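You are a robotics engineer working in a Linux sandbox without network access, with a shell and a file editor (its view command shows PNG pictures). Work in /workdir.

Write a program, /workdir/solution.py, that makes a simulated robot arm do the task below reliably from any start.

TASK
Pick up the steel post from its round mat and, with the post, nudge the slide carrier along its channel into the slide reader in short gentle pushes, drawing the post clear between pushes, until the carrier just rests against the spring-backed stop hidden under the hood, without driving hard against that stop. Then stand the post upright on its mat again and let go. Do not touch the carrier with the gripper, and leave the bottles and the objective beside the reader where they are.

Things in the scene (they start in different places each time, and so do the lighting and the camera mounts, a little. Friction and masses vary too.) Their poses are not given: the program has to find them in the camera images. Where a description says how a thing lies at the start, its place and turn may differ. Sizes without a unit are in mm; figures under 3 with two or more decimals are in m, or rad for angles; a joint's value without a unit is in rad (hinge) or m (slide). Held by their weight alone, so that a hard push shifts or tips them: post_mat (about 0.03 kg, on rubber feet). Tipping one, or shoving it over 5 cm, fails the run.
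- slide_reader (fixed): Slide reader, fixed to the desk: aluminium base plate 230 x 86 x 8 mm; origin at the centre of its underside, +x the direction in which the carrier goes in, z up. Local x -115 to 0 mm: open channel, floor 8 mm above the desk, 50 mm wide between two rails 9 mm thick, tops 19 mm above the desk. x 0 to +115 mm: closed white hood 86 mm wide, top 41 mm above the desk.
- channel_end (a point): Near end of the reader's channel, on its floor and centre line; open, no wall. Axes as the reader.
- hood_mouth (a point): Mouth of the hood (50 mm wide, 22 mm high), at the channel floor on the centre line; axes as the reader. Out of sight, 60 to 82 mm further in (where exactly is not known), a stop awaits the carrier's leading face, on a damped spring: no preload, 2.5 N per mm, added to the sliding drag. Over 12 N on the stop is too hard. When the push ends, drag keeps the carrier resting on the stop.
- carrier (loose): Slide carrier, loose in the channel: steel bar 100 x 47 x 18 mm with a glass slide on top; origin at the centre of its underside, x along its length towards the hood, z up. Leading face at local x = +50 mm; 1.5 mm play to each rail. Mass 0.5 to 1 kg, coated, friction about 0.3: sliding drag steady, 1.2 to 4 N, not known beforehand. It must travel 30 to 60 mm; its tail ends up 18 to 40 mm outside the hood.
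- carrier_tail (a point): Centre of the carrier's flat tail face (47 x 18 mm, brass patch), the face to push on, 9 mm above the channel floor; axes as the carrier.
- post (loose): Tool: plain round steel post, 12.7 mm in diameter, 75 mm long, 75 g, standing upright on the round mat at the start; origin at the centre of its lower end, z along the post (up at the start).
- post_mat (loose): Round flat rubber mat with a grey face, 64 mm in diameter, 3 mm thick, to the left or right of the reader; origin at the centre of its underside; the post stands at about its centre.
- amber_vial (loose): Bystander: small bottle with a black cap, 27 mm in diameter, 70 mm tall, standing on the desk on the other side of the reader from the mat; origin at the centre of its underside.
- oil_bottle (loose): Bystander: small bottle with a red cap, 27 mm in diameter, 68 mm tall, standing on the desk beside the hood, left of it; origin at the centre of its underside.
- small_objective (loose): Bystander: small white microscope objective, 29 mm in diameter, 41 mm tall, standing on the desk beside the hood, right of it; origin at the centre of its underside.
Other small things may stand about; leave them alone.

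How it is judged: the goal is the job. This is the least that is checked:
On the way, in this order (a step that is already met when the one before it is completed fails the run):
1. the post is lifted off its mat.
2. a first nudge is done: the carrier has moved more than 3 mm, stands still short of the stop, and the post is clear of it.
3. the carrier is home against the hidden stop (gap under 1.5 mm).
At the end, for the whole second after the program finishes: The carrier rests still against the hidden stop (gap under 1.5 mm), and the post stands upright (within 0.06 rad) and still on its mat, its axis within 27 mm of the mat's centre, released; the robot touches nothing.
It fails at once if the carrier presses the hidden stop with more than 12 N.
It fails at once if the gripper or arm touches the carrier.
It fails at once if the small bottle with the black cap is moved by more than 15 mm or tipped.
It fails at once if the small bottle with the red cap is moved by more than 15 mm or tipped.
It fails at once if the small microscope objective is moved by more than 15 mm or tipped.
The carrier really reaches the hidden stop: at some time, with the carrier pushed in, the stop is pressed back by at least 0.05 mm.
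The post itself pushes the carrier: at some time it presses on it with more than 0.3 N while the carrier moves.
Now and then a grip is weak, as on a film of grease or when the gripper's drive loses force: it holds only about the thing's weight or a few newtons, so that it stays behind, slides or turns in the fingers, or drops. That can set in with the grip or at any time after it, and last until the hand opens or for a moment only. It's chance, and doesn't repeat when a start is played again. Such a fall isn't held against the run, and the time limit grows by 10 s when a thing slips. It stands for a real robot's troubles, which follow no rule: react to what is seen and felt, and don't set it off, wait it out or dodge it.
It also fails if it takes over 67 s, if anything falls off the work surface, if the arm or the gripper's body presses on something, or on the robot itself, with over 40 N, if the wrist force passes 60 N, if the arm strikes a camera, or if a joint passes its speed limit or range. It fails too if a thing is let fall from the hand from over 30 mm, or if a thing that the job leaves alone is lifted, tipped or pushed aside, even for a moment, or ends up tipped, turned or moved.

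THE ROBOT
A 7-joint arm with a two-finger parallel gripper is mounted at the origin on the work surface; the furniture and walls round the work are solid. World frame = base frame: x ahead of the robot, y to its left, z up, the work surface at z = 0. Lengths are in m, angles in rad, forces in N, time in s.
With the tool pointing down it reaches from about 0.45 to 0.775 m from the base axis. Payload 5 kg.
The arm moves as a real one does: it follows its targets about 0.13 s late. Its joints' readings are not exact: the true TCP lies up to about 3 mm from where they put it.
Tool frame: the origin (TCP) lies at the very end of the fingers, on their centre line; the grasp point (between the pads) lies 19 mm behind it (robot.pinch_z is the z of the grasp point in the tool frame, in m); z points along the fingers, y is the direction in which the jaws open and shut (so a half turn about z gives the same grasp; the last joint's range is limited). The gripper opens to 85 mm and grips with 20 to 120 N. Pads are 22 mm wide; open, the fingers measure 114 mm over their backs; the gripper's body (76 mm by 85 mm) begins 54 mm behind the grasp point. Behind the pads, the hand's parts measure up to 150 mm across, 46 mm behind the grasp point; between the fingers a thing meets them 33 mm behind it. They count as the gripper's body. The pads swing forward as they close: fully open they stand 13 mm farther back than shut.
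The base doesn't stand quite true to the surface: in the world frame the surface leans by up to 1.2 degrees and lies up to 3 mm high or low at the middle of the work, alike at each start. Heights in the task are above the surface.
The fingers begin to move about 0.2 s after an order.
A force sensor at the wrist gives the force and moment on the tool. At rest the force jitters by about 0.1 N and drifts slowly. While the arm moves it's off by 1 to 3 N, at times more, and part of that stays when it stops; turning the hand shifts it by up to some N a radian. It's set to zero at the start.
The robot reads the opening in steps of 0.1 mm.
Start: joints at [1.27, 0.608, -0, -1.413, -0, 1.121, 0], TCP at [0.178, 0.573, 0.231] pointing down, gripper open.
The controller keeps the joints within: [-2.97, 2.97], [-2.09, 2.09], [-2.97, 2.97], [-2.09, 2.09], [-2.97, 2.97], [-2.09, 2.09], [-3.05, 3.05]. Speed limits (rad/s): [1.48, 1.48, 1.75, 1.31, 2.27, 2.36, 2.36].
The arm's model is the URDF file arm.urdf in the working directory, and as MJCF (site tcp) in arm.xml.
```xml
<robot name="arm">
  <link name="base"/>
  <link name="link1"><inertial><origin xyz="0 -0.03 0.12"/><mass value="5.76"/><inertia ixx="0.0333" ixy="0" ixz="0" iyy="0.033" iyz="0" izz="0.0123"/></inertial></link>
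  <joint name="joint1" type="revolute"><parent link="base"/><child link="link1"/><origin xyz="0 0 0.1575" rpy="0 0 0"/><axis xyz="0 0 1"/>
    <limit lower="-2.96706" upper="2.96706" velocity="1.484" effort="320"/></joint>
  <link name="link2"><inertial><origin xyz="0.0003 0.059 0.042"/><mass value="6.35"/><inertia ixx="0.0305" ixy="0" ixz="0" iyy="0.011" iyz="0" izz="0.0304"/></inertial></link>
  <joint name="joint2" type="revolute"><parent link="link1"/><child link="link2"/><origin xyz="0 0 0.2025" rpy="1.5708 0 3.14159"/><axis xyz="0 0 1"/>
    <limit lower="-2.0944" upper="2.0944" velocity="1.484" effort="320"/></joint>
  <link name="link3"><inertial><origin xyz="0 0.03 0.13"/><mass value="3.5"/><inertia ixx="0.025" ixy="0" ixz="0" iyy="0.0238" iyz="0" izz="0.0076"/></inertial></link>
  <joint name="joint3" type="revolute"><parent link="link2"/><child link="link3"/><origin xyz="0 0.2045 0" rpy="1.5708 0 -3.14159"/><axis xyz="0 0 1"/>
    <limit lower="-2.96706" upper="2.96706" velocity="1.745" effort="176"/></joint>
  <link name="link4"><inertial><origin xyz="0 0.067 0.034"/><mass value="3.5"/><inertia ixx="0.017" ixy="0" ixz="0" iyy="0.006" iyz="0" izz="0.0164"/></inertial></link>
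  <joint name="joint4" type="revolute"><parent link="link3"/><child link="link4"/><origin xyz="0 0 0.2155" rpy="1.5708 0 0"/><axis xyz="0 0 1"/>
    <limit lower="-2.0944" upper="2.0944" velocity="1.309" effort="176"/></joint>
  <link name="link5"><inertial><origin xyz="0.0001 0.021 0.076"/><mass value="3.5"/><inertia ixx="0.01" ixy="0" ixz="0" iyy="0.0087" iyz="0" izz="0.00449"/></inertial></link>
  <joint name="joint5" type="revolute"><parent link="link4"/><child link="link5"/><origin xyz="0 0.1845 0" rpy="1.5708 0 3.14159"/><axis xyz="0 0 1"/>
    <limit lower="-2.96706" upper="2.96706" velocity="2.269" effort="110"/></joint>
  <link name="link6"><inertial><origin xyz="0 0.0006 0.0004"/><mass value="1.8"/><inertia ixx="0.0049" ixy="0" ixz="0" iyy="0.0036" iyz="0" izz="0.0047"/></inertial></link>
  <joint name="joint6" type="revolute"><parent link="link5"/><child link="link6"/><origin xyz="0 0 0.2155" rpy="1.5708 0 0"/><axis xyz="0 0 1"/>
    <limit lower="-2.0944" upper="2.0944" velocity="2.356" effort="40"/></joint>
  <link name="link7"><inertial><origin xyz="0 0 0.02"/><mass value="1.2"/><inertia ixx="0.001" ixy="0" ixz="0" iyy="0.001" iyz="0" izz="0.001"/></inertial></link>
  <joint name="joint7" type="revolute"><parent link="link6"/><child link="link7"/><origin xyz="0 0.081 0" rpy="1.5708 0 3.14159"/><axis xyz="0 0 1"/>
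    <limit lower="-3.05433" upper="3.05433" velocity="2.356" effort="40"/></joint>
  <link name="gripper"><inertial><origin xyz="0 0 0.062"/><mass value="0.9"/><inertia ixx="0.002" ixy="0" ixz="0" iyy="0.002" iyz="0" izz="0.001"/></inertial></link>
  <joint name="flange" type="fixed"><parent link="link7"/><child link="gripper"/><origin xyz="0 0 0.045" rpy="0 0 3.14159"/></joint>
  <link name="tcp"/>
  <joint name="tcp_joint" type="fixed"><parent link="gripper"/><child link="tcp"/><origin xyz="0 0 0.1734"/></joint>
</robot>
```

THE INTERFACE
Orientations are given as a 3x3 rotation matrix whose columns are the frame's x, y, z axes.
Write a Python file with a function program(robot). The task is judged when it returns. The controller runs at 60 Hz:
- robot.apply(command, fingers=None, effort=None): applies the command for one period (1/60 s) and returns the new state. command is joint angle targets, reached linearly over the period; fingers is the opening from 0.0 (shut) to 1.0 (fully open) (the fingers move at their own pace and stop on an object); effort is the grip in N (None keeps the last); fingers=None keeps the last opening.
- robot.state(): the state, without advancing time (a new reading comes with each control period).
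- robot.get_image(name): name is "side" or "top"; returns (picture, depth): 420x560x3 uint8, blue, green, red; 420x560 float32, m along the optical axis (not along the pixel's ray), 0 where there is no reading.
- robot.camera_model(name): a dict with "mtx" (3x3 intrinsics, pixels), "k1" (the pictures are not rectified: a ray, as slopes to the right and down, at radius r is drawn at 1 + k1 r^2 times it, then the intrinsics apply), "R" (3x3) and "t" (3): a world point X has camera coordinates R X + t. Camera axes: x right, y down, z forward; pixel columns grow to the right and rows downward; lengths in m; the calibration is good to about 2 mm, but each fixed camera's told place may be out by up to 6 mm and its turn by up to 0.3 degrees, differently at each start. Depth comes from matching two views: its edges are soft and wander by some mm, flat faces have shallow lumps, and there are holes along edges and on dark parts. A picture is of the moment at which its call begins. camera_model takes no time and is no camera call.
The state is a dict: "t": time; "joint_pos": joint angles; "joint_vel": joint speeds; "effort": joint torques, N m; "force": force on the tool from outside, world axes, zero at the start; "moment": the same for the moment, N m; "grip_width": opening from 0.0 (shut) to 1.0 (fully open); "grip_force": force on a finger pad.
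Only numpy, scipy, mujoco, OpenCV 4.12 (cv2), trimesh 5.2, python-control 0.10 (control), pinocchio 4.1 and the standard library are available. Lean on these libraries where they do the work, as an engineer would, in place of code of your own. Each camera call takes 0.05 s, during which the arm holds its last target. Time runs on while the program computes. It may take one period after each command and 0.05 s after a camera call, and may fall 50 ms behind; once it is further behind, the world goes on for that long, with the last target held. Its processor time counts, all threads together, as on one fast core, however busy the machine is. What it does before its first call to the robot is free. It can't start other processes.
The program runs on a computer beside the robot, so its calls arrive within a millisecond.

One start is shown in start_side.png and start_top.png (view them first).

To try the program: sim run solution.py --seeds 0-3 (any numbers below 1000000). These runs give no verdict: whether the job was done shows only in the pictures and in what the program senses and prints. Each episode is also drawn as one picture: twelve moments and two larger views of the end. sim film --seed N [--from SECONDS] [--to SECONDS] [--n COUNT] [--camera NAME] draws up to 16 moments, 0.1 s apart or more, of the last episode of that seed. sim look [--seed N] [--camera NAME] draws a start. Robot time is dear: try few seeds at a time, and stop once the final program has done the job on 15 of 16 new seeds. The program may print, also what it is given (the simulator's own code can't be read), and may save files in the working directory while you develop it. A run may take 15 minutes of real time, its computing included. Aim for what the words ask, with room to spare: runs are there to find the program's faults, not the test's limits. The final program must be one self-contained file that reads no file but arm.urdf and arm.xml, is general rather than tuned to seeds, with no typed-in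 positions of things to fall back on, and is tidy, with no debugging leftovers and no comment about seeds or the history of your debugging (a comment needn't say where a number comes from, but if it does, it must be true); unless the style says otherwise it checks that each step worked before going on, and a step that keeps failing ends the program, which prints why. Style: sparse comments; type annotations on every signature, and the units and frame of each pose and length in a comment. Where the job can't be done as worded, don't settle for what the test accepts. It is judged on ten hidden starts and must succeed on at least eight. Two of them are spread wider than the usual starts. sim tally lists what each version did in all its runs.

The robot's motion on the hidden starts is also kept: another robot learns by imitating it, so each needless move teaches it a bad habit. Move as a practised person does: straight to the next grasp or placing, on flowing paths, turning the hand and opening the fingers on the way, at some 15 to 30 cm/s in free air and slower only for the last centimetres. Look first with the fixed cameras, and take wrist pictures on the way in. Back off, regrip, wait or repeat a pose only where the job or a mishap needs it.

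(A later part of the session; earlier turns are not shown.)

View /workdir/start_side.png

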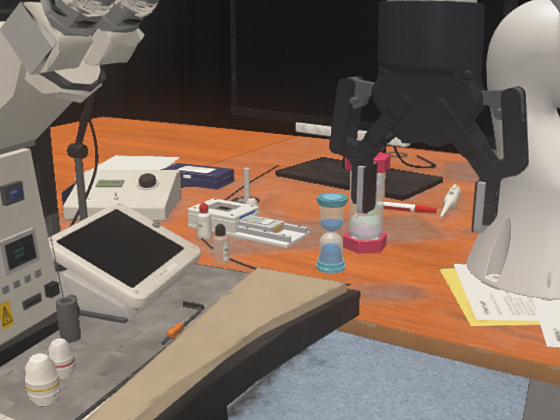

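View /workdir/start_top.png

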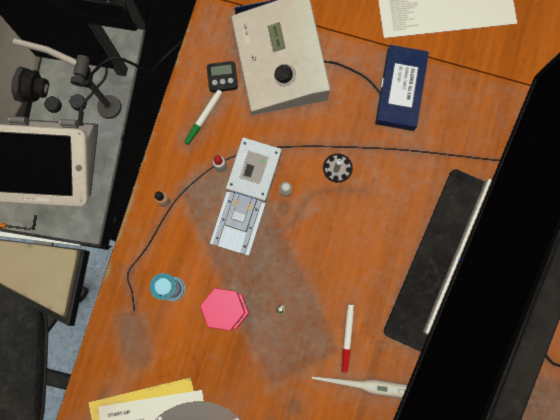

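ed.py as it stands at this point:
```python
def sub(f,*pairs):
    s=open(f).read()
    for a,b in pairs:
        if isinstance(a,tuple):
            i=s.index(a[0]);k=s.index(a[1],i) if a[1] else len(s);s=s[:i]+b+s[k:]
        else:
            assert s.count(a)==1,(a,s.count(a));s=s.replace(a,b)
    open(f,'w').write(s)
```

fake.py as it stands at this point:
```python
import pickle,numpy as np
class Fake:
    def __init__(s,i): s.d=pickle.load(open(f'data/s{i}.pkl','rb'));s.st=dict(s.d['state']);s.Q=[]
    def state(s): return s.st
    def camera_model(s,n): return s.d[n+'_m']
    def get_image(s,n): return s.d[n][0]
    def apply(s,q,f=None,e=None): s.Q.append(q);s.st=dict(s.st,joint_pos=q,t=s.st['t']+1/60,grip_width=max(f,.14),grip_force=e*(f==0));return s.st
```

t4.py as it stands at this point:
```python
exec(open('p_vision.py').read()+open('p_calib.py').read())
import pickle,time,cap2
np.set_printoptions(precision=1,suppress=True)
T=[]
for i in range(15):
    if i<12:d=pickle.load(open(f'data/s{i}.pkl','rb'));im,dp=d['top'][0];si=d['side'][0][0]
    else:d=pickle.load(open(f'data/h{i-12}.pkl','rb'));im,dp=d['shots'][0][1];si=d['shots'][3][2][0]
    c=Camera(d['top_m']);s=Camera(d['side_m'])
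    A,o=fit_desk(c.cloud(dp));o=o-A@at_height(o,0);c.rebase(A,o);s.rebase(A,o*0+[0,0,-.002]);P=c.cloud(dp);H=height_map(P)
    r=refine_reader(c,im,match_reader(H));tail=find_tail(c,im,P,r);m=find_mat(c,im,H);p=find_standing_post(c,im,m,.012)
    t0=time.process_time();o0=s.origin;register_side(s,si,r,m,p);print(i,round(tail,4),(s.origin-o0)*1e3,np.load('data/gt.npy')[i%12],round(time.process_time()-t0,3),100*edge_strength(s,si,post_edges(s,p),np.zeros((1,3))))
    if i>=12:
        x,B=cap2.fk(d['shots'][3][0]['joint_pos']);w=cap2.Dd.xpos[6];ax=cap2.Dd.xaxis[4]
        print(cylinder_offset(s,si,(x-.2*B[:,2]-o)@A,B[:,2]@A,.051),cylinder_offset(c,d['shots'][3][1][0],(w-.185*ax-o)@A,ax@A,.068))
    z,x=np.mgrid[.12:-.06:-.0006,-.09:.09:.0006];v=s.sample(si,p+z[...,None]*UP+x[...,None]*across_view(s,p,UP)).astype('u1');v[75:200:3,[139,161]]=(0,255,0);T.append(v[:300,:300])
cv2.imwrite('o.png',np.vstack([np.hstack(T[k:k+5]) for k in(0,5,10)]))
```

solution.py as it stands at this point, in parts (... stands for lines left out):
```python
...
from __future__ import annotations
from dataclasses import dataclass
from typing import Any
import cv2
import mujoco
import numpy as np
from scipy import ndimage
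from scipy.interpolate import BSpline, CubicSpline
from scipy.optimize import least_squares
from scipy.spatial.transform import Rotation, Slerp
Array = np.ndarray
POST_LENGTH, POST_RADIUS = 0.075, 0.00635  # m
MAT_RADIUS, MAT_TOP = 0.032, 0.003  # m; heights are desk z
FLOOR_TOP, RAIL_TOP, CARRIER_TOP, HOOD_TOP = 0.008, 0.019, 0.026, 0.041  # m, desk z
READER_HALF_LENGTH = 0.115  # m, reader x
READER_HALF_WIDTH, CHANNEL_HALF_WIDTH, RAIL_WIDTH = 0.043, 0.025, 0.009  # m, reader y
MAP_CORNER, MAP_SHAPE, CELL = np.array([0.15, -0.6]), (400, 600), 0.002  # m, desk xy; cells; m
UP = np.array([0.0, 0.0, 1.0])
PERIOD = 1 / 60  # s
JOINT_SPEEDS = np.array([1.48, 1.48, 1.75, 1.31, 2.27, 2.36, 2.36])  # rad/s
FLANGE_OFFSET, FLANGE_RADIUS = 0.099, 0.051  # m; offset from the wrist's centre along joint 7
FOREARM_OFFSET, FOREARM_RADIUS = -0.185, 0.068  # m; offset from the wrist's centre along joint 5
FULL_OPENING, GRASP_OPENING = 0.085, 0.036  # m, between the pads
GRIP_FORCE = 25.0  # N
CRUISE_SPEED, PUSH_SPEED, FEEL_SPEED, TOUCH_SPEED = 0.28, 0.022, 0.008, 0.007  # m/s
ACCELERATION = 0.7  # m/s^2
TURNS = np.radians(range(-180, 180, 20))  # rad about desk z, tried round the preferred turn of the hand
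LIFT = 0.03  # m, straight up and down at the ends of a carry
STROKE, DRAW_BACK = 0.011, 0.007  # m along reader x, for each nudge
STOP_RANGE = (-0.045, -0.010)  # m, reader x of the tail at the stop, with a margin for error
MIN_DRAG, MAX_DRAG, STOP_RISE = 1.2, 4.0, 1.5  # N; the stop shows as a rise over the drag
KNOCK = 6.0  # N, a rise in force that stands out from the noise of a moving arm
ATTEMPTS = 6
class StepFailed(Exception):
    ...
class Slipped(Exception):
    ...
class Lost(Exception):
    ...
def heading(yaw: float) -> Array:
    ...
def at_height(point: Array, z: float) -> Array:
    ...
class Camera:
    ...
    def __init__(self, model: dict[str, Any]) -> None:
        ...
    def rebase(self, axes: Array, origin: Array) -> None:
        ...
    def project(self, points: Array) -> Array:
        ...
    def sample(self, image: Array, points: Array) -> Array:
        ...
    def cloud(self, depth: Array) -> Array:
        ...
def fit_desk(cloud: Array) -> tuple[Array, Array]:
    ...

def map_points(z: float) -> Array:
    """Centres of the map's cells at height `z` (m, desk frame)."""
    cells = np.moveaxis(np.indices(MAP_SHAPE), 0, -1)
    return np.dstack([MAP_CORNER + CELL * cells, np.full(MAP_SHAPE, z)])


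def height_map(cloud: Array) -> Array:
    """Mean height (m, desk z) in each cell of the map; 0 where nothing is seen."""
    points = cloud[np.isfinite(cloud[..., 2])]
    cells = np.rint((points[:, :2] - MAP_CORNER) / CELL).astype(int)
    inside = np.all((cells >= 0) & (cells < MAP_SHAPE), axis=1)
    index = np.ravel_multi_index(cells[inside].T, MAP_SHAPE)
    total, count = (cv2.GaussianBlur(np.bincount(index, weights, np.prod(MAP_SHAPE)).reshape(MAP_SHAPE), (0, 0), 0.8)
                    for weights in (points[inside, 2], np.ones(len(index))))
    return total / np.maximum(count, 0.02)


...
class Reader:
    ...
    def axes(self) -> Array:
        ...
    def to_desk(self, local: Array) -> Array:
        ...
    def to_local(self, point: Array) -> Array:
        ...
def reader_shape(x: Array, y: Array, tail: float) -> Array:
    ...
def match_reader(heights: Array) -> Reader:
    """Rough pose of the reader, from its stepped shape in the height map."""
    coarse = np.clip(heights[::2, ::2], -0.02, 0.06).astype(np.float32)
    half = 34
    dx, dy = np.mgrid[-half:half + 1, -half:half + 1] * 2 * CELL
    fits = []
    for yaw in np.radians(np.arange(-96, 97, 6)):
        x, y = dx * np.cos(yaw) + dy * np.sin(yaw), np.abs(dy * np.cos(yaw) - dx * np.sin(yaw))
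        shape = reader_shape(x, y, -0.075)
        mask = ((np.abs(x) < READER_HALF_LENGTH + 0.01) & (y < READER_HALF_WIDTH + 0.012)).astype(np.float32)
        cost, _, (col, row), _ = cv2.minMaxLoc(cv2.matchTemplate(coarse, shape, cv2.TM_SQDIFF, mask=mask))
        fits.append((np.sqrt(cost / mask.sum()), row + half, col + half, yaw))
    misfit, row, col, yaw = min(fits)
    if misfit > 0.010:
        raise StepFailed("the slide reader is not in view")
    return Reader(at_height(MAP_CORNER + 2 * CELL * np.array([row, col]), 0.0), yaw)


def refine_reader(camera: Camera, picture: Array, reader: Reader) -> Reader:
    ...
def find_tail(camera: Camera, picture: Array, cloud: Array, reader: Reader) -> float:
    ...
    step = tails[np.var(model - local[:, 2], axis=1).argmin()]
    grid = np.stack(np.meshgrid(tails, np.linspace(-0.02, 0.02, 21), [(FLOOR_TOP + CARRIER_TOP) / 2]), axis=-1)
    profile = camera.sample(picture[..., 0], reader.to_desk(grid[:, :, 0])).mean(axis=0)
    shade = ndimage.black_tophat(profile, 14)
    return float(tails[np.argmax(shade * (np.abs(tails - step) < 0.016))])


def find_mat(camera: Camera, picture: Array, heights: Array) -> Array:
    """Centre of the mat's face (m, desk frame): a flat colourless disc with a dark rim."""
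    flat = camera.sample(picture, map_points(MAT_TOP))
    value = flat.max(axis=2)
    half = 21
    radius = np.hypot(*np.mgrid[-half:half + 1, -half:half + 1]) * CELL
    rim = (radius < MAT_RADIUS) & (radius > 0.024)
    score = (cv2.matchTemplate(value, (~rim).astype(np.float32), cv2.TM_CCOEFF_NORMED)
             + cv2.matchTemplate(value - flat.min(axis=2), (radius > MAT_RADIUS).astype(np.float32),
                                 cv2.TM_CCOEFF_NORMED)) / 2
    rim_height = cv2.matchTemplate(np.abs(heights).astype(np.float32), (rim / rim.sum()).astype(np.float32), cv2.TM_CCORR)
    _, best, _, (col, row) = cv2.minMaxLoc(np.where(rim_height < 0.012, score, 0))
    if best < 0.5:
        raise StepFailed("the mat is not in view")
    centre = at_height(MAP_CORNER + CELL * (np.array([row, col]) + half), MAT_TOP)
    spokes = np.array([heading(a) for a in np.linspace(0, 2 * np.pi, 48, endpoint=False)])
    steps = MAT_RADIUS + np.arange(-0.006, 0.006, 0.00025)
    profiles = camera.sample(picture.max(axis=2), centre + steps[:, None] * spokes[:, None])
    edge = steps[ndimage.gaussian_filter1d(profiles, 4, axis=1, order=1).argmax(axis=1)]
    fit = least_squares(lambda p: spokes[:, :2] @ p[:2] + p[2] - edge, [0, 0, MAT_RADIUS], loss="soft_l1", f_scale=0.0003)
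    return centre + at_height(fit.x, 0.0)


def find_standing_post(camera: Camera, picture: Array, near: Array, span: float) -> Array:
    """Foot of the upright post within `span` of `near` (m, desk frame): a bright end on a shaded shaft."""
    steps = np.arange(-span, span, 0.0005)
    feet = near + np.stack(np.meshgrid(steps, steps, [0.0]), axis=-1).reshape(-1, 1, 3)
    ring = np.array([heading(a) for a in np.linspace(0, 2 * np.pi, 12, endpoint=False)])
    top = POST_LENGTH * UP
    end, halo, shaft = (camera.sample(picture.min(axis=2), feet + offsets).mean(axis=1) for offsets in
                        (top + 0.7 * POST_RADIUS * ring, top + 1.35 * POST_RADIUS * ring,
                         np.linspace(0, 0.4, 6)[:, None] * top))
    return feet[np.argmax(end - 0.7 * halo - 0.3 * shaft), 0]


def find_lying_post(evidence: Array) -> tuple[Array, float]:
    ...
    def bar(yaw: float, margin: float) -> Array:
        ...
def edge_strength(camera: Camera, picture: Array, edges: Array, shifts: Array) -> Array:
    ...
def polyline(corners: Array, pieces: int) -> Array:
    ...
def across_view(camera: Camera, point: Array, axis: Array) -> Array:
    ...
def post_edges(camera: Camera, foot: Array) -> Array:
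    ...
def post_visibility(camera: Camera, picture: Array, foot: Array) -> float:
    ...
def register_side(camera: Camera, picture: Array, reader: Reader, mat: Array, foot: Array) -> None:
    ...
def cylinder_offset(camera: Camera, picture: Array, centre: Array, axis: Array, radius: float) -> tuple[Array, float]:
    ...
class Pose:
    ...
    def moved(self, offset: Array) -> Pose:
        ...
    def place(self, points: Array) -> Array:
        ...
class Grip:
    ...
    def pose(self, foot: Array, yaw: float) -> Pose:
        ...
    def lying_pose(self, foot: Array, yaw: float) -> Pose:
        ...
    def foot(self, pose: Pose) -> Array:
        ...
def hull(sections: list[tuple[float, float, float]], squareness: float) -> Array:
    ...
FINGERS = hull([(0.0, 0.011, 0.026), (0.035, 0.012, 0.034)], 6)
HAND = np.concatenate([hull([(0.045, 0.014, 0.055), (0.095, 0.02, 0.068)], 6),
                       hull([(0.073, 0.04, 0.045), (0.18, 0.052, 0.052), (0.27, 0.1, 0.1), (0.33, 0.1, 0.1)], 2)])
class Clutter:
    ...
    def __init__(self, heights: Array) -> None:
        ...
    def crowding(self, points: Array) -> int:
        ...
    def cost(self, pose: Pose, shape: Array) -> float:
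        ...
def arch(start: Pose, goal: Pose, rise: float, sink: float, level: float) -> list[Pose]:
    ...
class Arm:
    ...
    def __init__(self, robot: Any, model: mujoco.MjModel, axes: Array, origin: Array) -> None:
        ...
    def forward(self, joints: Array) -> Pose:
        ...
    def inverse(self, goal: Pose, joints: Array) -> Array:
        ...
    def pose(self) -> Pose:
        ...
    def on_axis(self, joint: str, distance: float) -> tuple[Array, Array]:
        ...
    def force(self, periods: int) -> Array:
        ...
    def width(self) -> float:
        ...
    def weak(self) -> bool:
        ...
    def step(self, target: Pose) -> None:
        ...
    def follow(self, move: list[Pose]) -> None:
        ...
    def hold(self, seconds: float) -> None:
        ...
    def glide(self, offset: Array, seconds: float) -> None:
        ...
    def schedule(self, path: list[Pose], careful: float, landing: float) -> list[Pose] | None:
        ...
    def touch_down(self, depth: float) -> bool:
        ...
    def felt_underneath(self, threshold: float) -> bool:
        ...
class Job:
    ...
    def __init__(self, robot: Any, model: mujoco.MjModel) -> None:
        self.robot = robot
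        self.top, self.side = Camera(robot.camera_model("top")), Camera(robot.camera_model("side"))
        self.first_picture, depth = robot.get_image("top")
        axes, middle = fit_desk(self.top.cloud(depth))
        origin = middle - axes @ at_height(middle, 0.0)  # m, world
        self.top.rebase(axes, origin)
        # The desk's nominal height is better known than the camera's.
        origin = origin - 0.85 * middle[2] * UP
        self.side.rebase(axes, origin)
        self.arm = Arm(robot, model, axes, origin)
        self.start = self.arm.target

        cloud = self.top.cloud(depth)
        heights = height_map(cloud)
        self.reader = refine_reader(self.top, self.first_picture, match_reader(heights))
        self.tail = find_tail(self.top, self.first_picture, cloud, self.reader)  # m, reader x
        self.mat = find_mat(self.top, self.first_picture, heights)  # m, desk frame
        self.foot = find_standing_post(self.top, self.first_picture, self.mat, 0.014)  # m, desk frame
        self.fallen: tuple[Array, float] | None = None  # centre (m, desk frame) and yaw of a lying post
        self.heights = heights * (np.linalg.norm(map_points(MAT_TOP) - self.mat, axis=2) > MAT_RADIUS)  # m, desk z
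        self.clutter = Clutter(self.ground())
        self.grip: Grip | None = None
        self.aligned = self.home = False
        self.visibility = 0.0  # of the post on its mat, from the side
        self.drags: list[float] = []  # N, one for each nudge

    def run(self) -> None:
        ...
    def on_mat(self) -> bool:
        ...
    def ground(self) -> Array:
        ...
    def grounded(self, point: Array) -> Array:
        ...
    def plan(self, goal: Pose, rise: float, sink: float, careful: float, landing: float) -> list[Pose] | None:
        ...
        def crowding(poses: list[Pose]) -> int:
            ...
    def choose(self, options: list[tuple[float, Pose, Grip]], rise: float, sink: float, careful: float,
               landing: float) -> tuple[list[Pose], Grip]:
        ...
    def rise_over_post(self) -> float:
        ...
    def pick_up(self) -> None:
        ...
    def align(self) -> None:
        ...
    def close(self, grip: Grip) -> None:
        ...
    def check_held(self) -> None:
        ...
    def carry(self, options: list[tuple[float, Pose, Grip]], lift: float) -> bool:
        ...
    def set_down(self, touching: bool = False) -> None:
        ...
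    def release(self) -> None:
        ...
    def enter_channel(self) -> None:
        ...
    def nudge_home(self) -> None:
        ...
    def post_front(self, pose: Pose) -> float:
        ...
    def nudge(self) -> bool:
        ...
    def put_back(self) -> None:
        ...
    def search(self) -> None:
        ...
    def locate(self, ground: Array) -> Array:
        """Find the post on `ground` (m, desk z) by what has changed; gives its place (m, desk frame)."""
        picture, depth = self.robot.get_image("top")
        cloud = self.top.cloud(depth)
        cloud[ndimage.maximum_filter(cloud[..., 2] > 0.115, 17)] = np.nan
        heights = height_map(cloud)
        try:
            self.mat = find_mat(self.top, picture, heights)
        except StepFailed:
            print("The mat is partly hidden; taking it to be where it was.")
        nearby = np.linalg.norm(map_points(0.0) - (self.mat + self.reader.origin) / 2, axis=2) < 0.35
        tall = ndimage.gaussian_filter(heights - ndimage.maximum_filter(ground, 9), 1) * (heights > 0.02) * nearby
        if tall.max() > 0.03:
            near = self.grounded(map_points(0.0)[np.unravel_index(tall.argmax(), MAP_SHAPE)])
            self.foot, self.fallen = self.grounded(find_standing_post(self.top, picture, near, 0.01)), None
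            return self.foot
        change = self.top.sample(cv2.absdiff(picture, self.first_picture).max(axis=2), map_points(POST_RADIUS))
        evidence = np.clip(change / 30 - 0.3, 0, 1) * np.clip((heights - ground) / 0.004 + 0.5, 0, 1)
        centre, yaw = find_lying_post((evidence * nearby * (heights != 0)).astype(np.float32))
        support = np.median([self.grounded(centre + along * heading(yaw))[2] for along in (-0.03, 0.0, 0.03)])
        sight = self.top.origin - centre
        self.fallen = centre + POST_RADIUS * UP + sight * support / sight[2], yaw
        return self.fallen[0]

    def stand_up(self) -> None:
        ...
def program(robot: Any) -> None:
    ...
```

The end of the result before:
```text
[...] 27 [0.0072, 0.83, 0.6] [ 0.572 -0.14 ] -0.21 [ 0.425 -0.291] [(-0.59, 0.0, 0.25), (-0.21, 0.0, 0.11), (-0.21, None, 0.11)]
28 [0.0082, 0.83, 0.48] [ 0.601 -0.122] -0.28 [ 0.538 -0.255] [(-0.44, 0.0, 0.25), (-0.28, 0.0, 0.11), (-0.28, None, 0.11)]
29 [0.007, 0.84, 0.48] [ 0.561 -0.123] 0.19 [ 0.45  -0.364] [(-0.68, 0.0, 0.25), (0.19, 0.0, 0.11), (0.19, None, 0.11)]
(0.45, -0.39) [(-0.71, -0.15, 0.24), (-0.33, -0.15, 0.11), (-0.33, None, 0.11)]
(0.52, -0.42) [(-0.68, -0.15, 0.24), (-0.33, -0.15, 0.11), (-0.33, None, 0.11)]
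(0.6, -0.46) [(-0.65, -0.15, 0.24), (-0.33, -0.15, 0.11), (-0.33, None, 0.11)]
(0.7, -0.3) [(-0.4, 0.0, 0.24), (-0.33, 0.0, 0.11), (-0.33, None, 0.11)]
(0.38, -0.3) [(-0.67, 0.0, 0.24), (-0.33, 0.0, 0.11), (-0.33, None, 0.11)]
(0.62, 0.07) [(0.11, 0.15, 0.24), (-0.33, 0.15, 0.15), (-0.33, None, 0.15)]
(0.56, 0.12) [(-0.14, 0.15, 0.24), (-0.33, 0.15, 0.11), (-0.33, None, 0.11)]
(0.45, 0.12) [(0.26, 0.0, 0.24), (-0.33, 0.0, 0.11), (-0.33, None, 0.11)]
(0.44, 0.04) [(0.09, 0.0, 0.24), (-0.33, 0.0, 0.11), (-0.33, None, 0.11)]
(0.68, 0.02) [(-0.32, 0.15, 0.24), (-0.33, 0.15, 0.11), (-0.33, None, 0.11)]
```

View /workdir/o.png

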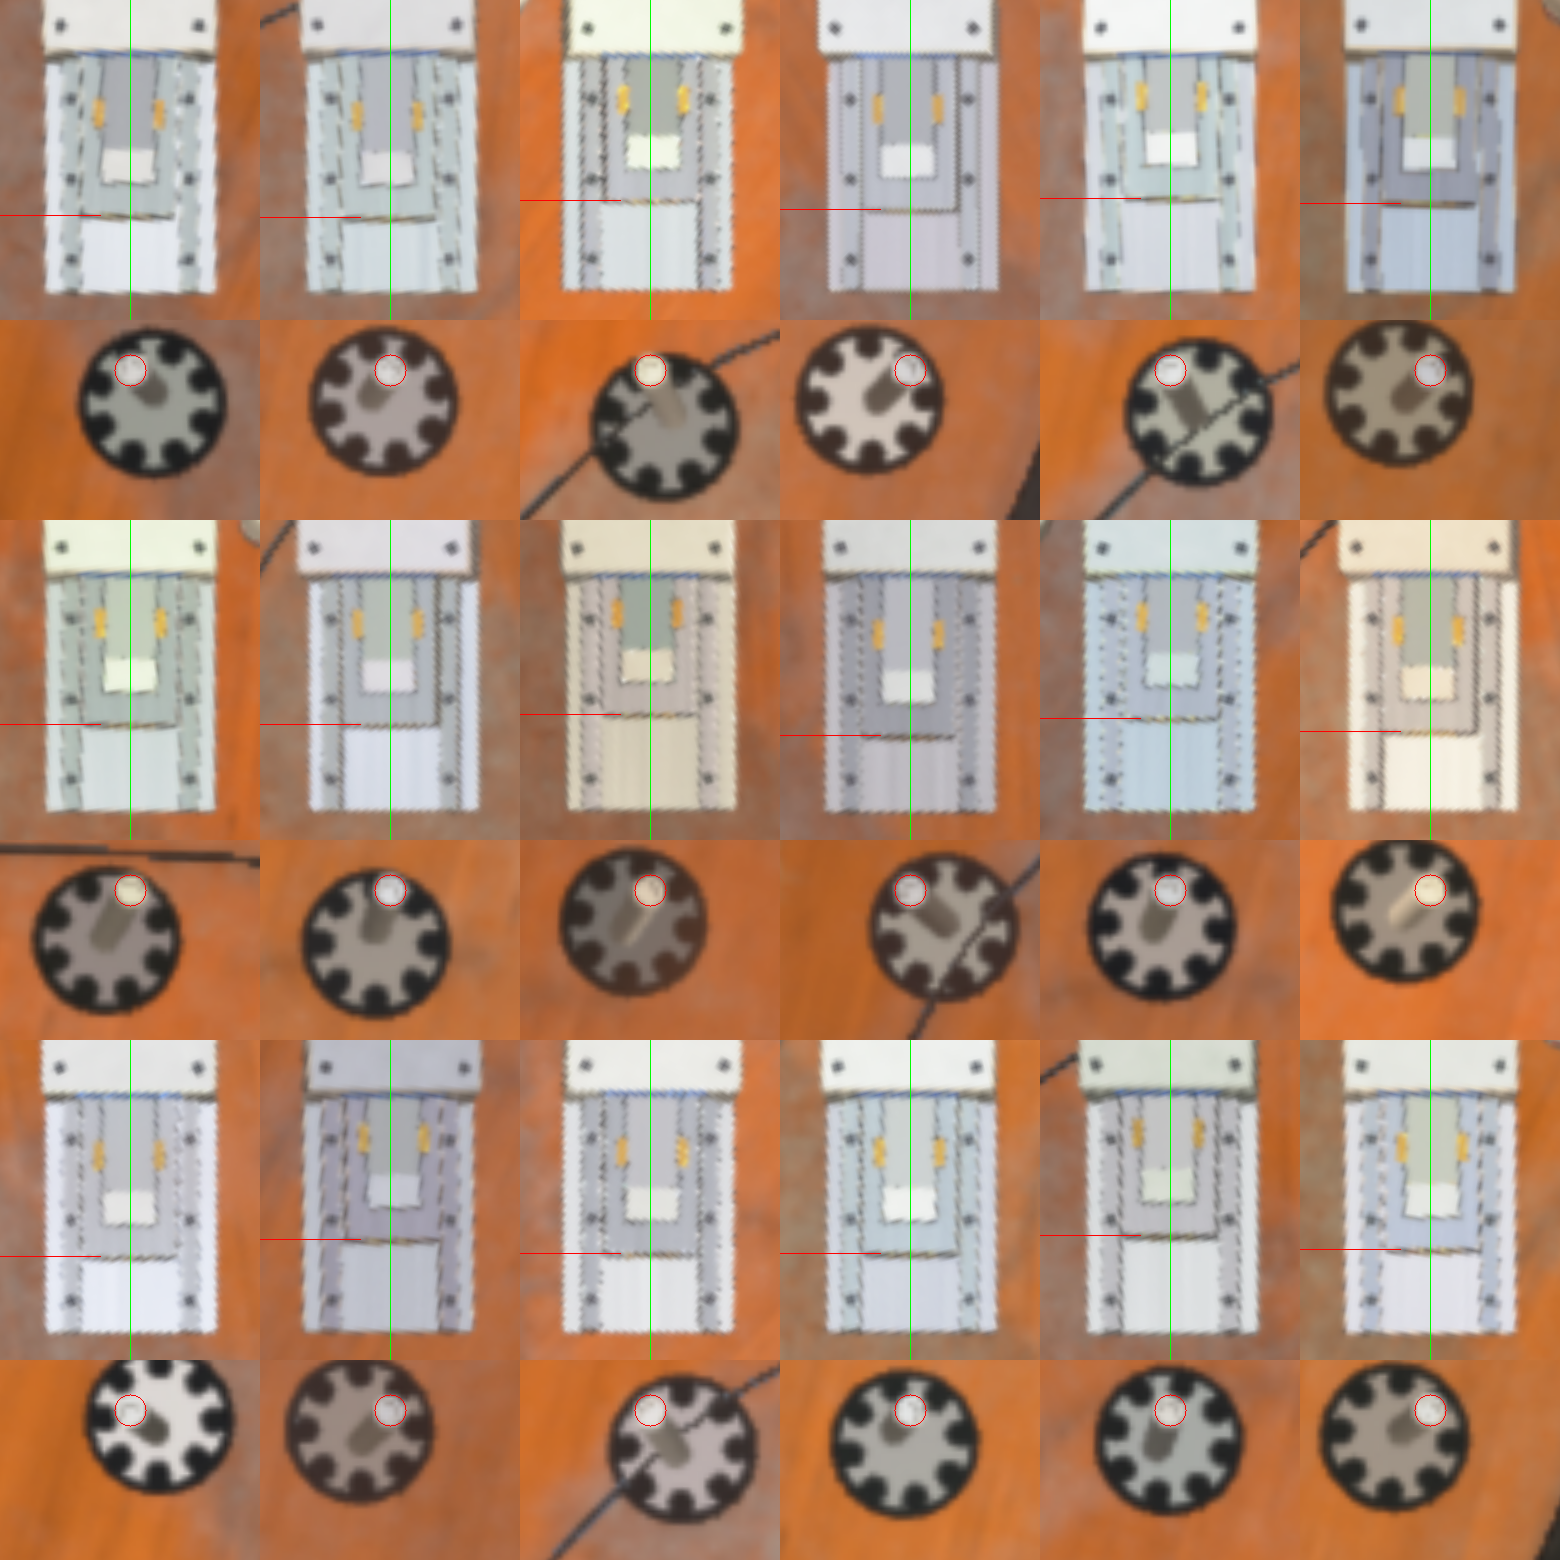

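```bash
cd /workdir; python3 - <<'E'
from ed import sub
sub('p_vision.py',('misfit > 0.010','misfit > 0.014'),
('''def find_mat(camera: Camera, picture: Array, heights: Array) -> Array:
    """Centre of the mat's face (m, desk frame): a flat colourless disc with a dark rim."""''','''def find_mat(camera: Camera, picture: Array, heights: Array, likely: Array) -> Array:
    """Centre of the mat's face (m, desk frame): a flat grey disc with a dark rim, best on `likely` cells."""'''),
('''    _, best, _, (col, row) = cv2.minMaxLoc(np.where(rim_height < 0.012, score, 0))
''','''    score = score + 0.2 * likely[half:-half, half:-half] - 30 * np.maximum(rim_height - 0.006, 0)
    _, best, _, (col, row) = cv2.minMaxLoc(score)
'''),('if best < 0.5:','if best < 0.6:'),
('''    coarse = np.clip(heights[::2, ::2], -0.02, 0.06)''','''    coarse = np.clip(heights[::2, ::2], -0.02, 0.05)'''))
sub('p_job.py',('''        self.mat = find_mat(self.top, self.first_picture, heights)''','''        by_something_tall = ndimage.maximum_filter(heights, 21) > 0.03
        self.mat = find_mat(self.top, self.first_picture, heights, by_something_tall)'''),
('find_mat(self.top, picture, heights)','find_mat(self.top, picture, heights, distance_map(self.mat) < 0.02)'),
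('np.linalg.norm(map_points(MAT_TOP) - self.mat, axis=2)','distance_map(self.mat)'),
('np.linalg.norm(map_points(0.0) - (self.mat + self.reader.origin) / 2, axis=2)','distance_map((self.mat + self.reader.origin) / 2)'))
sub('p_vision.py',('def height_map(','''def distance_map(point: Array) -> Array:
    """Level distance of each cell from `point` (m, desk frame)."""
    return np.linalg.norm(map_points(point[2]) - point, axis=2)


def height_map('''))
E
cat p_vision.py p_calib.py p_motion.py p_job.py > solution.py
cat > t8.py <<'E'
s=open('solution.py').read().replace("    if best < 0.6:","    S.append(round(best,2));q=score.copy();q[row-15:row+15,col-15:col+15]=0;S.append(round(float(q.max()),2))\n    if best < 0.5:").replace("    if misfit >","    S.append(misfit*1e3);S.append(1e3*min(f[0] for f in fits if abs(f[1]-row)+abs(f[2]-col)>12 or abs(f[3]-yaw)>.5))\n    if misfit >").replace("    return feet[np","    z=end-.7*halo-.3*shaft;k=z.argmax();S.extend([z[k],z[np.linalg.norm(feet[:,0]-feet[k,0],axis=1)>.004].max()])\n    return feet[np");S=[];exec(s)
from fake import Fake
np.set_printoptions(precision=2,suppress=True)
M=mujoco.MjModel.from_xml_path('arm.xml')
for i in range(30):
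    S.clear();j=Job(Fake(i),M);print(i,np.array(S),round(j.reader.yaw,2))
E
OMP_NUM_THREADS=1 python3 t8.py
```

```bash
cd /workdir; cat p_job.py; sed -n 20,60p solution.py; awk 'length>120{print FILENAME":"FNR": "$0}' p_vision.py p_calib.py p_motion.py p_job.py
```

```text
0 [  6.93  11.74   1.01   0.55 100.31  50.81] -0.52
1 [ 7.15 11.85  0.97  0.53 95.12 56.19] 0.55
2 [  6.92  12.48   0.97   0.52 126.75  60.7 ] -0.0
3 [  7.13  14.48   0.95   0.48 118.17  60.24] -0.16
4 [  8.74  14.57   0.96   0.48 104.79  64.77] -0.26
5 [  8.69  14.57   0.99   0.48 116.61  58.24] -0.13
6 [ 7.01 11.68  1.05  0.5  82.02 41.71] 0.28
7 [ 6.91 11.33  1.05  0.48 93.52 68.94] -0.35
8 [  7.62  12.83   1.04   0.52 111.2   62.19] 0.04
9 [  7.69  14.32   0.87   0.52 116.66  46.78] -0.34
10 [  7.26  11.17   1.03   0.53 124.43  57.83] -0.33
11 [  7.58  13.99   1.02   0.49 100.67  49.51] -0.16
12 [ 7.43 11.78  0.95  0.48 91.24 64.33] 0.16
13 [ 9.52 13.69  1.04  0.49 87.33 48.21] -0.14
14 [  7.46  11.44   0.91   0.49 108.53  56.57] 0.35
15 [  7.19  11.2    1.03   0.47 101.91  58.22] -0.79
16 [  7.02  14.21   0.89   0.51 112.73  78.16] -0.06
17 [ 6.8  11.29  1.04  0.49 94.8  60.18] 0.01
18 [ 6.99 15.11  0.94  0.54 83.95 56.29] -0.15
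19 [  7.44  11.18   1.02   0.5  123.57  52.63] -0.5
20 [ 6.69 12.79  1.    0.54 79.18 42.18] -0.32
21 [  7.9   14.86   0.96   0.53 106.94  48.22] -0.3
22 [ 7.67 11.36  1.03  0.48 96.87 54.33] 0.29
23 [ 7.38 11.85  1.03  0.51 70.81 42.06] -0.47
24 [ 7.31 11.11  0.94  0.48 91.67 58.59] -0.4
25 [ 7.28 12.07  1.05  0.5  89.94 46.63] 0.17
26 [ 8.09 10.49  0.89  0.57 91.95 69.16] 0.49
27 [ 7.23 15.01  1.03  0.54 98.49 54.59] -0.21
28 [ 8.23 14.39  1.03  0.49 82.03 59.37] -0.28
29 [ 7.04 11.95  1.04  0.49 99.93 70.06] 0.19
```

```text


class Job:
    """The task, and what is known of the scene so far."""

    def __init__(self, robot: Any, model: mujoco.MjModel) -> None:
        self.robot = robot
        self.top, self.side = Camera(robot.camera_model("top")), Camera(robot.camera_model("side"))
        self.first_picture, depth = robot.get_image("top")
        axes, middle = fit_desk(self.top.cloud(depth))
        origin = middle - axes @ at_height(middle, 0.0)  # m, world
        self.top.rebase(axes, origin)
        # The desk's nominal height is better known than the camera's.
        origin = origin - 0.85 * middle[2] * UP
        self.side.rebase(axes, origin)
        self.arm = Arm(robot, model, axes, origin)
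        self.start = self.arm.target

        cloud = self.top.cloud(depth)
        heights = height_map(cloud)
        self.reader = refine_reader(self.top, self.first_picture, match_reader(heights))
        self.tail = find_tail(self.top, self.first_picture, cloud, self.reader)  # m, reader x
        by_something_tall = ndimage.maximum_filter(heights, 21) > 0.03
        self.mat = find_mat(self.top, self.first_picture, heights, by_something_tall)  # m, desk frame
        self.foot = find_standing_post(self.top, self.first_picture, self.mat, 0.014)  # m, desk frame
        self.fallen: tuple[Array, float] | None = None  # centre (m, desk frame) and yaw of a lying post
        self.heights = heights * (distance_map(self.mat) > MAT_RADIUS)  # m, desk z
        self.clutter = Clutter(self.ground())
        self.grip: Grip | None = None
        self.aligned = self.home = False
        self.visibility = 0.0  # of the post on its mat, from the side
        self.drags: list[float] = []  # N, one for each nudge

    def run(self) -> None:
        for _ in range(ATTEMPTS):
            try:
                if self.fallen:
                    self.stand_up()
                if self.home and self.on_mat():
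                    return
                self.pick_up()
                if not self.home:
                    self.enter_channel()
                    self.nudge_home()
                self.put_back()
                return
            except Slipped as mishap:
                print(f"{self.arm.state['t']:.1f} s: {mishap}; taking it again.")
                self.set_down()
            except Lost as mishap:
                print(f"{self.arm.state['t']:.1f} s: {mishap}; looking for it.")
                self.search()
        raise StepFailed(f"the post got out of hand {ATTEMPTS} times")

    def on_mat(self) -> bool:
        return bool(np.hypot(*(self.foot - self.mat)[:2]) < MAT_RADIUS / 2)

    def ground(self) -> Array:
        """Height map (m, desk z) of the scene without the post."""
        local = self.reader.to_local(map_points(0.0))
        shape = reader_shape(local[..., 0], local[..., 1], self.tail)
        return np.where(shape > 0, shape, self.heights)

    def grounded(self, point: Array) -> Array:
        """`point` dropped on to the mat, the reader or the desk (m, desk frame)."""
        if np.hypot(*(point - self.mat)[:2]) < MAT_RADIUS:
            return at_height(point, MAT_TOP)
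        return at_height(point, float(reader_shape(*self.reader.to_local(point)[:2], self.tail)))

    def plan(self, goal: Pose, rise: float, sink: float, careful: float, landing: float) -> list[Pose] | None:
        """Timed poses along the lowest arch to `goal` that keeps clear of things; see arch and Arm.schedule."""
        shape = np.concatenate([FINGERS, HAND])

        def crowding(poses: list[Pose]) -> int:
            points = [pose.place(shape) for pose in poses]
            feet = [self.grip.foot(pose) - POST_RADIUS * UP for pose in poses if self.grip]
            return self.clutter.crowding(np.vstack(points + feet))

        start = self.arm.target
        ends = [start.moved(rise * UP), goal.moved(sink * UP)]
        unavoidable = min(3, crowding([end.moved(0.1 * UP) for end in ends]))
        for level in min(end.pos[2] for end in ends) + np.arange(0, 0.25, 0.02):
            path = arch(start, goal, rise, sink, level)
            between = [pose for pose in path[::2] if all(np.hypot(*(pose.pos - end.pos)[:2]) > 0.015 for end in ends)]
            if not between or crowding(between) <= unavoidable:
                return self.arm.schedule(path, careful, landing)
        return None

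    def choose(self, options: list[tuple[float, Pose, Grip]], rise: float, sink: float, careful: float,
               landing: float) -> tuple[list[Pose], Grip]:
        """The move to the best reachable of (penalty, pose, grip), and its grip; other arguments as in plan."""
        for _, goal, grip in sorted(options, key=lambda option: option[0] + self.clutter.cost(option[1], HAND)):
            if move := self.plan(goal, rise, sink, careful, landing):
                return move, grip
        raise StepFailed("there is no clear way to the next pose")

    def rise_over_post(self) -> float:
        """How far (m) the empty hand must go up to pass over the standing post."""
        return max(0.0, FLOOR_TOP + POST_LENGTH + 0.005 - self.arm.target.pos[2])

    def pick_up(self) -> None:
        arm = self.arm
        if np.hypot(*(arm.target.pos - self.foot)[:2]) < 0.015 and arm.target.rot[2, 2] < -0.9:
            yaw, rise, sink, turns = np.arctan2(*arm.target.rot[1::-1, 1]), 0.0, 0.0, [0.0]
        else:
            yaw, rise, sink, turns = np.arctan2(self.foot[1], self.foot[0]), self.rise_over_post(), 0.05, TURNS
        options = [(abs(turn) + 5 * abs(lean), Grip(lean).pose(self.foot, yaw + turn), Grip(lean))
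                   for turn in turns for lean in (0.0, -0.15, 0.15, -0.3, 0.3)]
        move, grip = self.choose(options, rise, sink, 0.05, 0.09)
        arm.opening = GRASP_OPENING
        for pose in move:
            arm.step(pose)
            if not self.aligned and np.linalg.norm(pose.pos - move[-1].pos) < 0.048:
                self.align()
        self.close(grip)

    def align(self) -> None:
        """Cancel the cameras' mounting errors by where they see two round parts of the arm."""
        arm = self.arm
        flange = arm.on_axis("joint7", FLANGE_OFFSET)
        picture = self.robot.get_image("side")[0]
        register_side(self.side, picture, self.reader, self.mat, self.foot)
        self.visibility = post_visibility(self.side, picture, self.foot)
        sightings = [cylinder_offset(self.side, picture, *flange, FLANGE_RADIUS)]
        arm.state = self.robot.state()
        forearm = arm.on_axis("joint5", FOREARM_OFFSET)
        sightings.append(cylinder_offset(self.top, self.robot.get_image("top")[0], *forearm, FOREARM_RADIUS))
        directions = np.array([direction[:2] for direction, _ in sightings])
        offsets = np.array([offset for _, offset in sightings])
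        error = np.linalg.solve(directions.T @ directions + 0.07 * np.eye(2), directions.T @ offsets)  # m, desk xy
        arm.origin_error = -arm.axes @ at_height(error, 0.0)
        self.aligned = True

    def close(self, grip: Grip) -> None:
        arm = self.arm
        arm.opening = 0.0
        widths = []
        while len(widths) < 24 or (np.ptp(widths[-6:]) > 0.00015 and len(widths) < 120):
            arm.step(arm.target)
            widths.append(arm.width())
        self.grip, arm.faltered = grip, False
        if abs(arm.width() - 2 * POST_RADIUS) > 0.004:
            raise Lost("the fingers did not shut on the post")

    def check_held(self) -> None:
        if self.arm.width() < POST_RADIUS:
            raise Lost("the post slipped out of the fingers")

    def carry(self, options: list[tuple[float, Pose, Grip]], lift: float) -> bool:
        """Take the post up by `lift` (m), across and down; True if it met something on the way down."""
        arm = self.arm
        move = self.choose(options, lift, lift, 0.02, 0.04)[0]
        for pose in move:
            arm.step(pose)
            self.check_held()
            if arm.weak() and np.linalg.norm(pose.pos - move[0].pos) < LIFT and not self.fallen:
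                raise Slipped("the grip is too weak to lift the post")
            if np.linalg.norm(pose.pos - move[-1].pos) < LIFT:
                if arm.felt_underneath(KNOCK):
                    return True
                # After a weak moment the post may hang lower, so the rest is left to touch.
                if arm.faltered and not arm.weak():
                    break
        return False

    def set_down(self, touching: bool = False) -> None:
        """Stand the post on what is under it and open the fingers."""
        arm = self.arm
        self.foot = self.grounded(self.grip.foot(arm.target))
        while (gap := self.grip.foot(arm.target)[2] - self.foot[2]) > 0.002 and arm.weak() and not touching:
            arm.step(arm.target.moved(-0.04 * PERIOD * UP))
            touching = arm.felt_underneath(KNOCK)
        if not touching:
            arm.touch_down(gap if arm.weak() else gap + 0.005)
        self.release()

    def release(self) -> None:
        self.arm.opening, self.grip, self.fallen = GRASP_OPENING, None, None
        self.arm.hold(0.35)

    def enter_channel(self) -> None:
        """Hang the post behind the carrier; the jaws shut along the push, so that a pad backs the post."""
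        foot = self.reader.to_desk([self.tail - POST_RADIUS - 0.009, 0.0, FLOOR_TOP + 0.005])
        options = [(2 * abs(turn), self.grip.pose(foot, self.reader.yaw + turn), self.grip) for turn in TURNS]
        if self.carry(options, LIFT if np.hypot(*(self.foot - foot)[:2]) > 0.015 else 0.0):
            self.arm.glide(0.001 * UP, 0.1)
            raise Slipped("the post has slid down in the fingers")
        self.arm.hold(0.2)
        if self.arm.faltered:
            raise Slipped("the grip on the post weakened on the way")

    def nudge_home(self) -> None:
        inward = heading(self.reader.yaw)
        for _ in range(12):
            if self.nudge():
                self.home = True
                # Let the spring relax slowly, or it throws the carrier back off the stop.
                self.arm.glide(-0.008 * inward, 1.1)
                return
            self.arm.glide(-DRAW_BACK * inward, 0.3)
            self.arm.hold(0.1)
        raise StepFailed("the carrier does not reach the stop")

    def post_front(self, pose: Pose) -> float:
        """Where the post's pushing flank is (m, reader x) with the tool at `pose`."""
        return float(self.reader.to_local(self.grip.foot(pose))[0] + POST_RADIUS)

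    def nudge(self) -> bool:
        """One short push; True if it ended on the stop's spring."""
        arm, inward = self.arm, heading(self.reader.yaw)
        drag = np.median(self.drags) if self.drags else MAX_DRAG
        free, sliding = [arm.force(3) @ inward], []  # N, before and in contact
        speed, resisted = 0.0, False
        while not resisted and not arm.faltered and (front := self.post_front(arm.target)) < self.tail + STROKE:
            wanted = FEEL_SPEED if front > max(STOP_RANGE[0], self.tail - 0.002) else PUSH_SPEED
            speed += np.clip(wanted - speed, -0.2 * PERIOD, 0.2 * PERIOD)
            arm.step(arm.target.moved(speed * PERIOD * inward))
            push, reached = np.median(free) - arm.force(4) @ inward, self.post_front(arm.pose())
            if reached < self.tail - 0.004:
                free.append(arm.force(1) @ inward)
            elif reached > self.tail + 0.002:
                sliding.append(push)
            resisted = push > drag + STOP_RISE * (1 if reached > STOP_RANGE[0] else 2)
            if resisted and speed > 1.5 * FEEL_SPEED:
                arm.target = arm.target.moved((reached - self.post_front(arm.target)) * inward)
        arm.hold(0.25 if resisted else 0.1)
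        self.check_held()
        self.tail = max(self.tail, self.post_front(arm.target))
        if arm.faltered:
            arm.glide((self.tail - DRAW_BACK - self.post_front(arm.target)) * inward, 0.6)
            raise Slipped("the grip on the post weakened in a push")
        # Unlike a jolt or sensor noise, the spring goes on pushing back once the arm is still.
        if resisted and self.tail > STOP_RANGE[0] and np.median(free) - arm.force(6) @ inward > drag + 1.5 * STOP_RISE:
            return True
        if self.tail > STOP_RANGE[1]:
            raise StepFailed("no stop was felt where it should be")
        if sliding and not resisted:
            self.drags.append(float(np.clip(np.median(sliding), MIN_DRAG, MAX_DRAG + 0.5)))
        return False

    def put_back(self) -> None:
        arm = self.arm
        yaw = np.arctan2(*arm.target.rot[1::-1, 1])
        foot = self.mat + (0.008 if self.fallen else 0.001) * UP
        options = [(0.5 * abs(turn), self.grip.pose(foot, yaw + turn), self.grip) for turn in TURNS]
        self.set_down(self.carry(options, LIFT))
        arm.glide((self.rise_over_post() + 0.015) * UP, 0.6)
        arm.hold(0.15)
        if post_visibility(self.side, self.robot.get_image("side")[0], self.foot) < self.visibility / 2:
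            raise Lost("the post is not seen standing on its mat")

    def search(self) -> None:
        """Swing out of the top camera's way and find the post, standing or lying."""
        arm = self.arm
        self.release()
        azimuth = np.mean([np.arctan2(point[1], point[0]) for point in (self.start.pos, self.reader.origin)])
        aside = at_height(0.48 * heading(azimuth), self.start.pos[2])
        yaw = np.arctan2(*arm.target.rot[1::-1, 1])
        options = [(abs(turn - yaw / 2), Pose(aside, Grip().pose(aside, turn).rot), Grip()) for turn in TURNS]
        arm.follow(self.choose(options, self.rise_over_post(), 0.0, 0.0, CRUISE_SPEED)[0])
        arm.hold(0.15)
        ground = self.ground()
        self.clutter = Clutter(ground)
        last = None
        for _ in range(12):
            place = self.locate(ground)
            if not self.fallen or (last is not None and np.linalg.norm(place - last) < 0.0015):
                return
            last = place
        raise StepFailed("the fallen post does not come to rest")

    def locate(self, ground: Array) -> Array:
        """Find the post on `ground` (m, desk z) by what has changed; gives its place (m, desk frame)."""
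        picture, depth = self.robot.get_image("top")
        cloud = self.top.cloud(depth)
        cloud[ndimage.maximum_filter(cloud[..., 2] > 0.115, 17)] = np.nan
        heights = height_map(cloud)
        try:
            self.mat = find_mat(self.top, picture, heights, distance_map(self.mat) < 0.02)
        except StepFailed:
            print("The mat is partly hidden; taking it to be where it was.")
        nearby = distance_map((self.mat + self.reader.origin) / 2) < 0.35
        tall = ndimage.gaussian_filter(heights - ndimage.maximum_filter(ground, 9), 1) * (heights > 0.02) * nearby
        if tall.max() > 0.03:
            near = self.grounded(map_points(0.0)[np.unravel_index(tall.argmax(), MAP_SHAPE)])
            self.foot, self.fallen = self.grounded(find_standing_post(self.top, picture, near, 0.01)), None
            return self.foot
        change = self.top.sample(cv2.absdiff(picture, self.first_picture).max(axis=2), map_points(POST_RADIUS))
        evidence = np.clip(change / 30 - 0.3, 0, 1) * np.clip((heights - ground) / 0.004 + 0.5, 0, 1)
        centre, yaw = find_lying_post((evidence * nearby * (heights != 0)).astype(np.float32))
        support = np.median([self.grounded(centre + along * heading(yaw))[2] for along in (-0.03, 0.0, 0.03)])
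        sight = self.top.origin - centre
        self.fallen = centre + POST_RADIUS * UP + sight * support / sight[2], yaw
        return self.fallen[0]

    def stand_up(self) -> None:
        """Take the lying post by one end with the hand leant over it, and turn it upright on to the mat."""
        arm = self.arm
        centre, yaw = self.fallen
        options = []
        for up_yaw in (yaw, yaw + np.pi):
            for lean in np.radians([-60, -45, 45, 60]):
                grip = Grip(lean, 0.06, 0.0)
                pose = grip.lying_pose(centre - POST_LENGTH / 2 * heading(up_yaw), up_yaw - np.sign(lean) * np.pi / 2)
                if self.clutter.crowding(pose.moved(0.003 * UP).place(np.concatenate([FINGERS, HAND]))) < 5:
                    turn = Rotation.from_matrix(pose.rot @ arm.target.rot.T).magnitude()
                    options.append((turn + self.clutter.cost(pose, FINGERS), pose.moved(0.007 * UP), grip))
        move, grip = self.choose(options, 0.0, 0.04, 0.02, 0.05)
        arm.follow(move)
        arm.hold(0.15)
        if arm.touch_down(0.015):
            arm.glide(0.0035 * UP, 0.15)
        self.close(grip)
        self.put_back()


def program(robot: Any) -> None:
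    cv2.setNumThreads(1)
    model = mujoco.MjModel.from_xml_path("arm.xml")
    try:
        Job(robot, model).run()
        print("Done: the carrier rests on the stop and the post stands on its mat.")
    except StepFailed as failure:
        print(f"Stopped: {failure}.")
from scipy.spatial.transform import Rotation, Slerp

Array = np.ndarray

POST_LENGTH, POST_RADIUS = 0.075, 0.00635  # m
MAT_RADIUS, MAT_TOP = 0.032, 0.003  # m; heights are desk z
FLOOR_TOP, RAIL_TOP, CARRIER_TOP, HOOD_TOP = 0.008, 0.019, 0.026, 0.041  # m, desk z
READER_HALF_LENGTH = 0.115  # m, reader x
READER_HALF_WIDTH, CHANNEL_HALF_WIDTH, RAIL_WIDTH = 0.043, 0.025, 0.009  # m, reader y
MAP_CORNER, MAP_SHAPE, CELL = np.array([0.15, -0.6]), (400, 600), 0.002  # m, desk xy; cells; m
UP = np.array([0.0, 0.0, 1.0])

PERIOD = 1 / 60  # s
JOINT_SPEEDS = np.array([1.48, 1.48, 1.75, 1.31, 2.27, 2.36, 2.36])  # rad/s
FLANGE_OFFSET, FLANGE_RADIUS = 0.099, 0.051  # m; offset from the wrist's centre along joint 7
FOREARM_OFFSET, FOREARM_RADIUS = -0.185, 0.068  # m; offset from the wrist's centre along joint 5
FULL_OPENING, GRASP_OPENING = 0.085, 0.036  # m, between the pads
GRIP_FORCE = 25.0  # N
CRUISE_SPEED, PUSH_SPEED, FEEL_SPEED, TOUCH_SPEED = 0.28, 0.022, 0.008, 0.007  # m/s
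ACCELERATION = 0.7  # m/s^2
TURNS = np.radians(range(-180, 180, 20))  # rad about desk z, tried round the preferred turn of the hand
LIFT = 0.03  # m, straight up and down at the ends of a carry
STROKE, DRAW_BACK = 0.011, 0.007  # m along reader x, for each nudge
STOP_RANGE = (-0.045, -0.010)  # m, reader x of the tail at the stop, with a margin for error
MIN_DRAG, MAX_DRAG, STOP_RISE = 1.2, 4.0, 1.5  # N; the stop shows as a rise over the drag
KNOCK = 6.0  # N, a rise in force that stands out from the noise of a moving arm
ATTEMPTS = 6


class StepFailed(Exception):
    """A step that cannot be completed; the message says why."""


class Slipped(Exception):
    """The post has moved in the fingers; it hangs over a place where it can be stood and taken again."""


class Lost(Exception):
    """The post is not where it should be and has to be looked for."""


p_vision.py:226:     rim_height = cv2.matchTemplate(np.abs(heights).astype(np.float32), (rim / rim.sum()).astype(np.float32), cv2.TM_CCORR)
p_vision.py:236:     fit = least_squares(lambda p: spokes[:, :2] @ p[:2] + p[2] - edge, [0, 0, MAT_RADIUS], loss="soft_l1", f_scale=0.0003)
p_calib.py:44:     box = np.array([[0, 1, 0], [1, 1, 0], [1, -1, 0], [0, -1, 0], [0, 1, 0]]) * [READER_HALF_LENGTH, READER_HALF_WIDTH, 0]
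p_motion.py:183:         speed = np.minimum(speed, 0.6 / np.max(np.abs(np.gradient(joints, travelled, axis=0)) / JOINT_SPEEDS + 1e-6, axis=1))
p_motion.py:189:         marks = np.clip(ndimage.uniform_filter1d(np.interp(ticks, times, travelled), 7, mode="nearest"), 0, travelled[-1])
```

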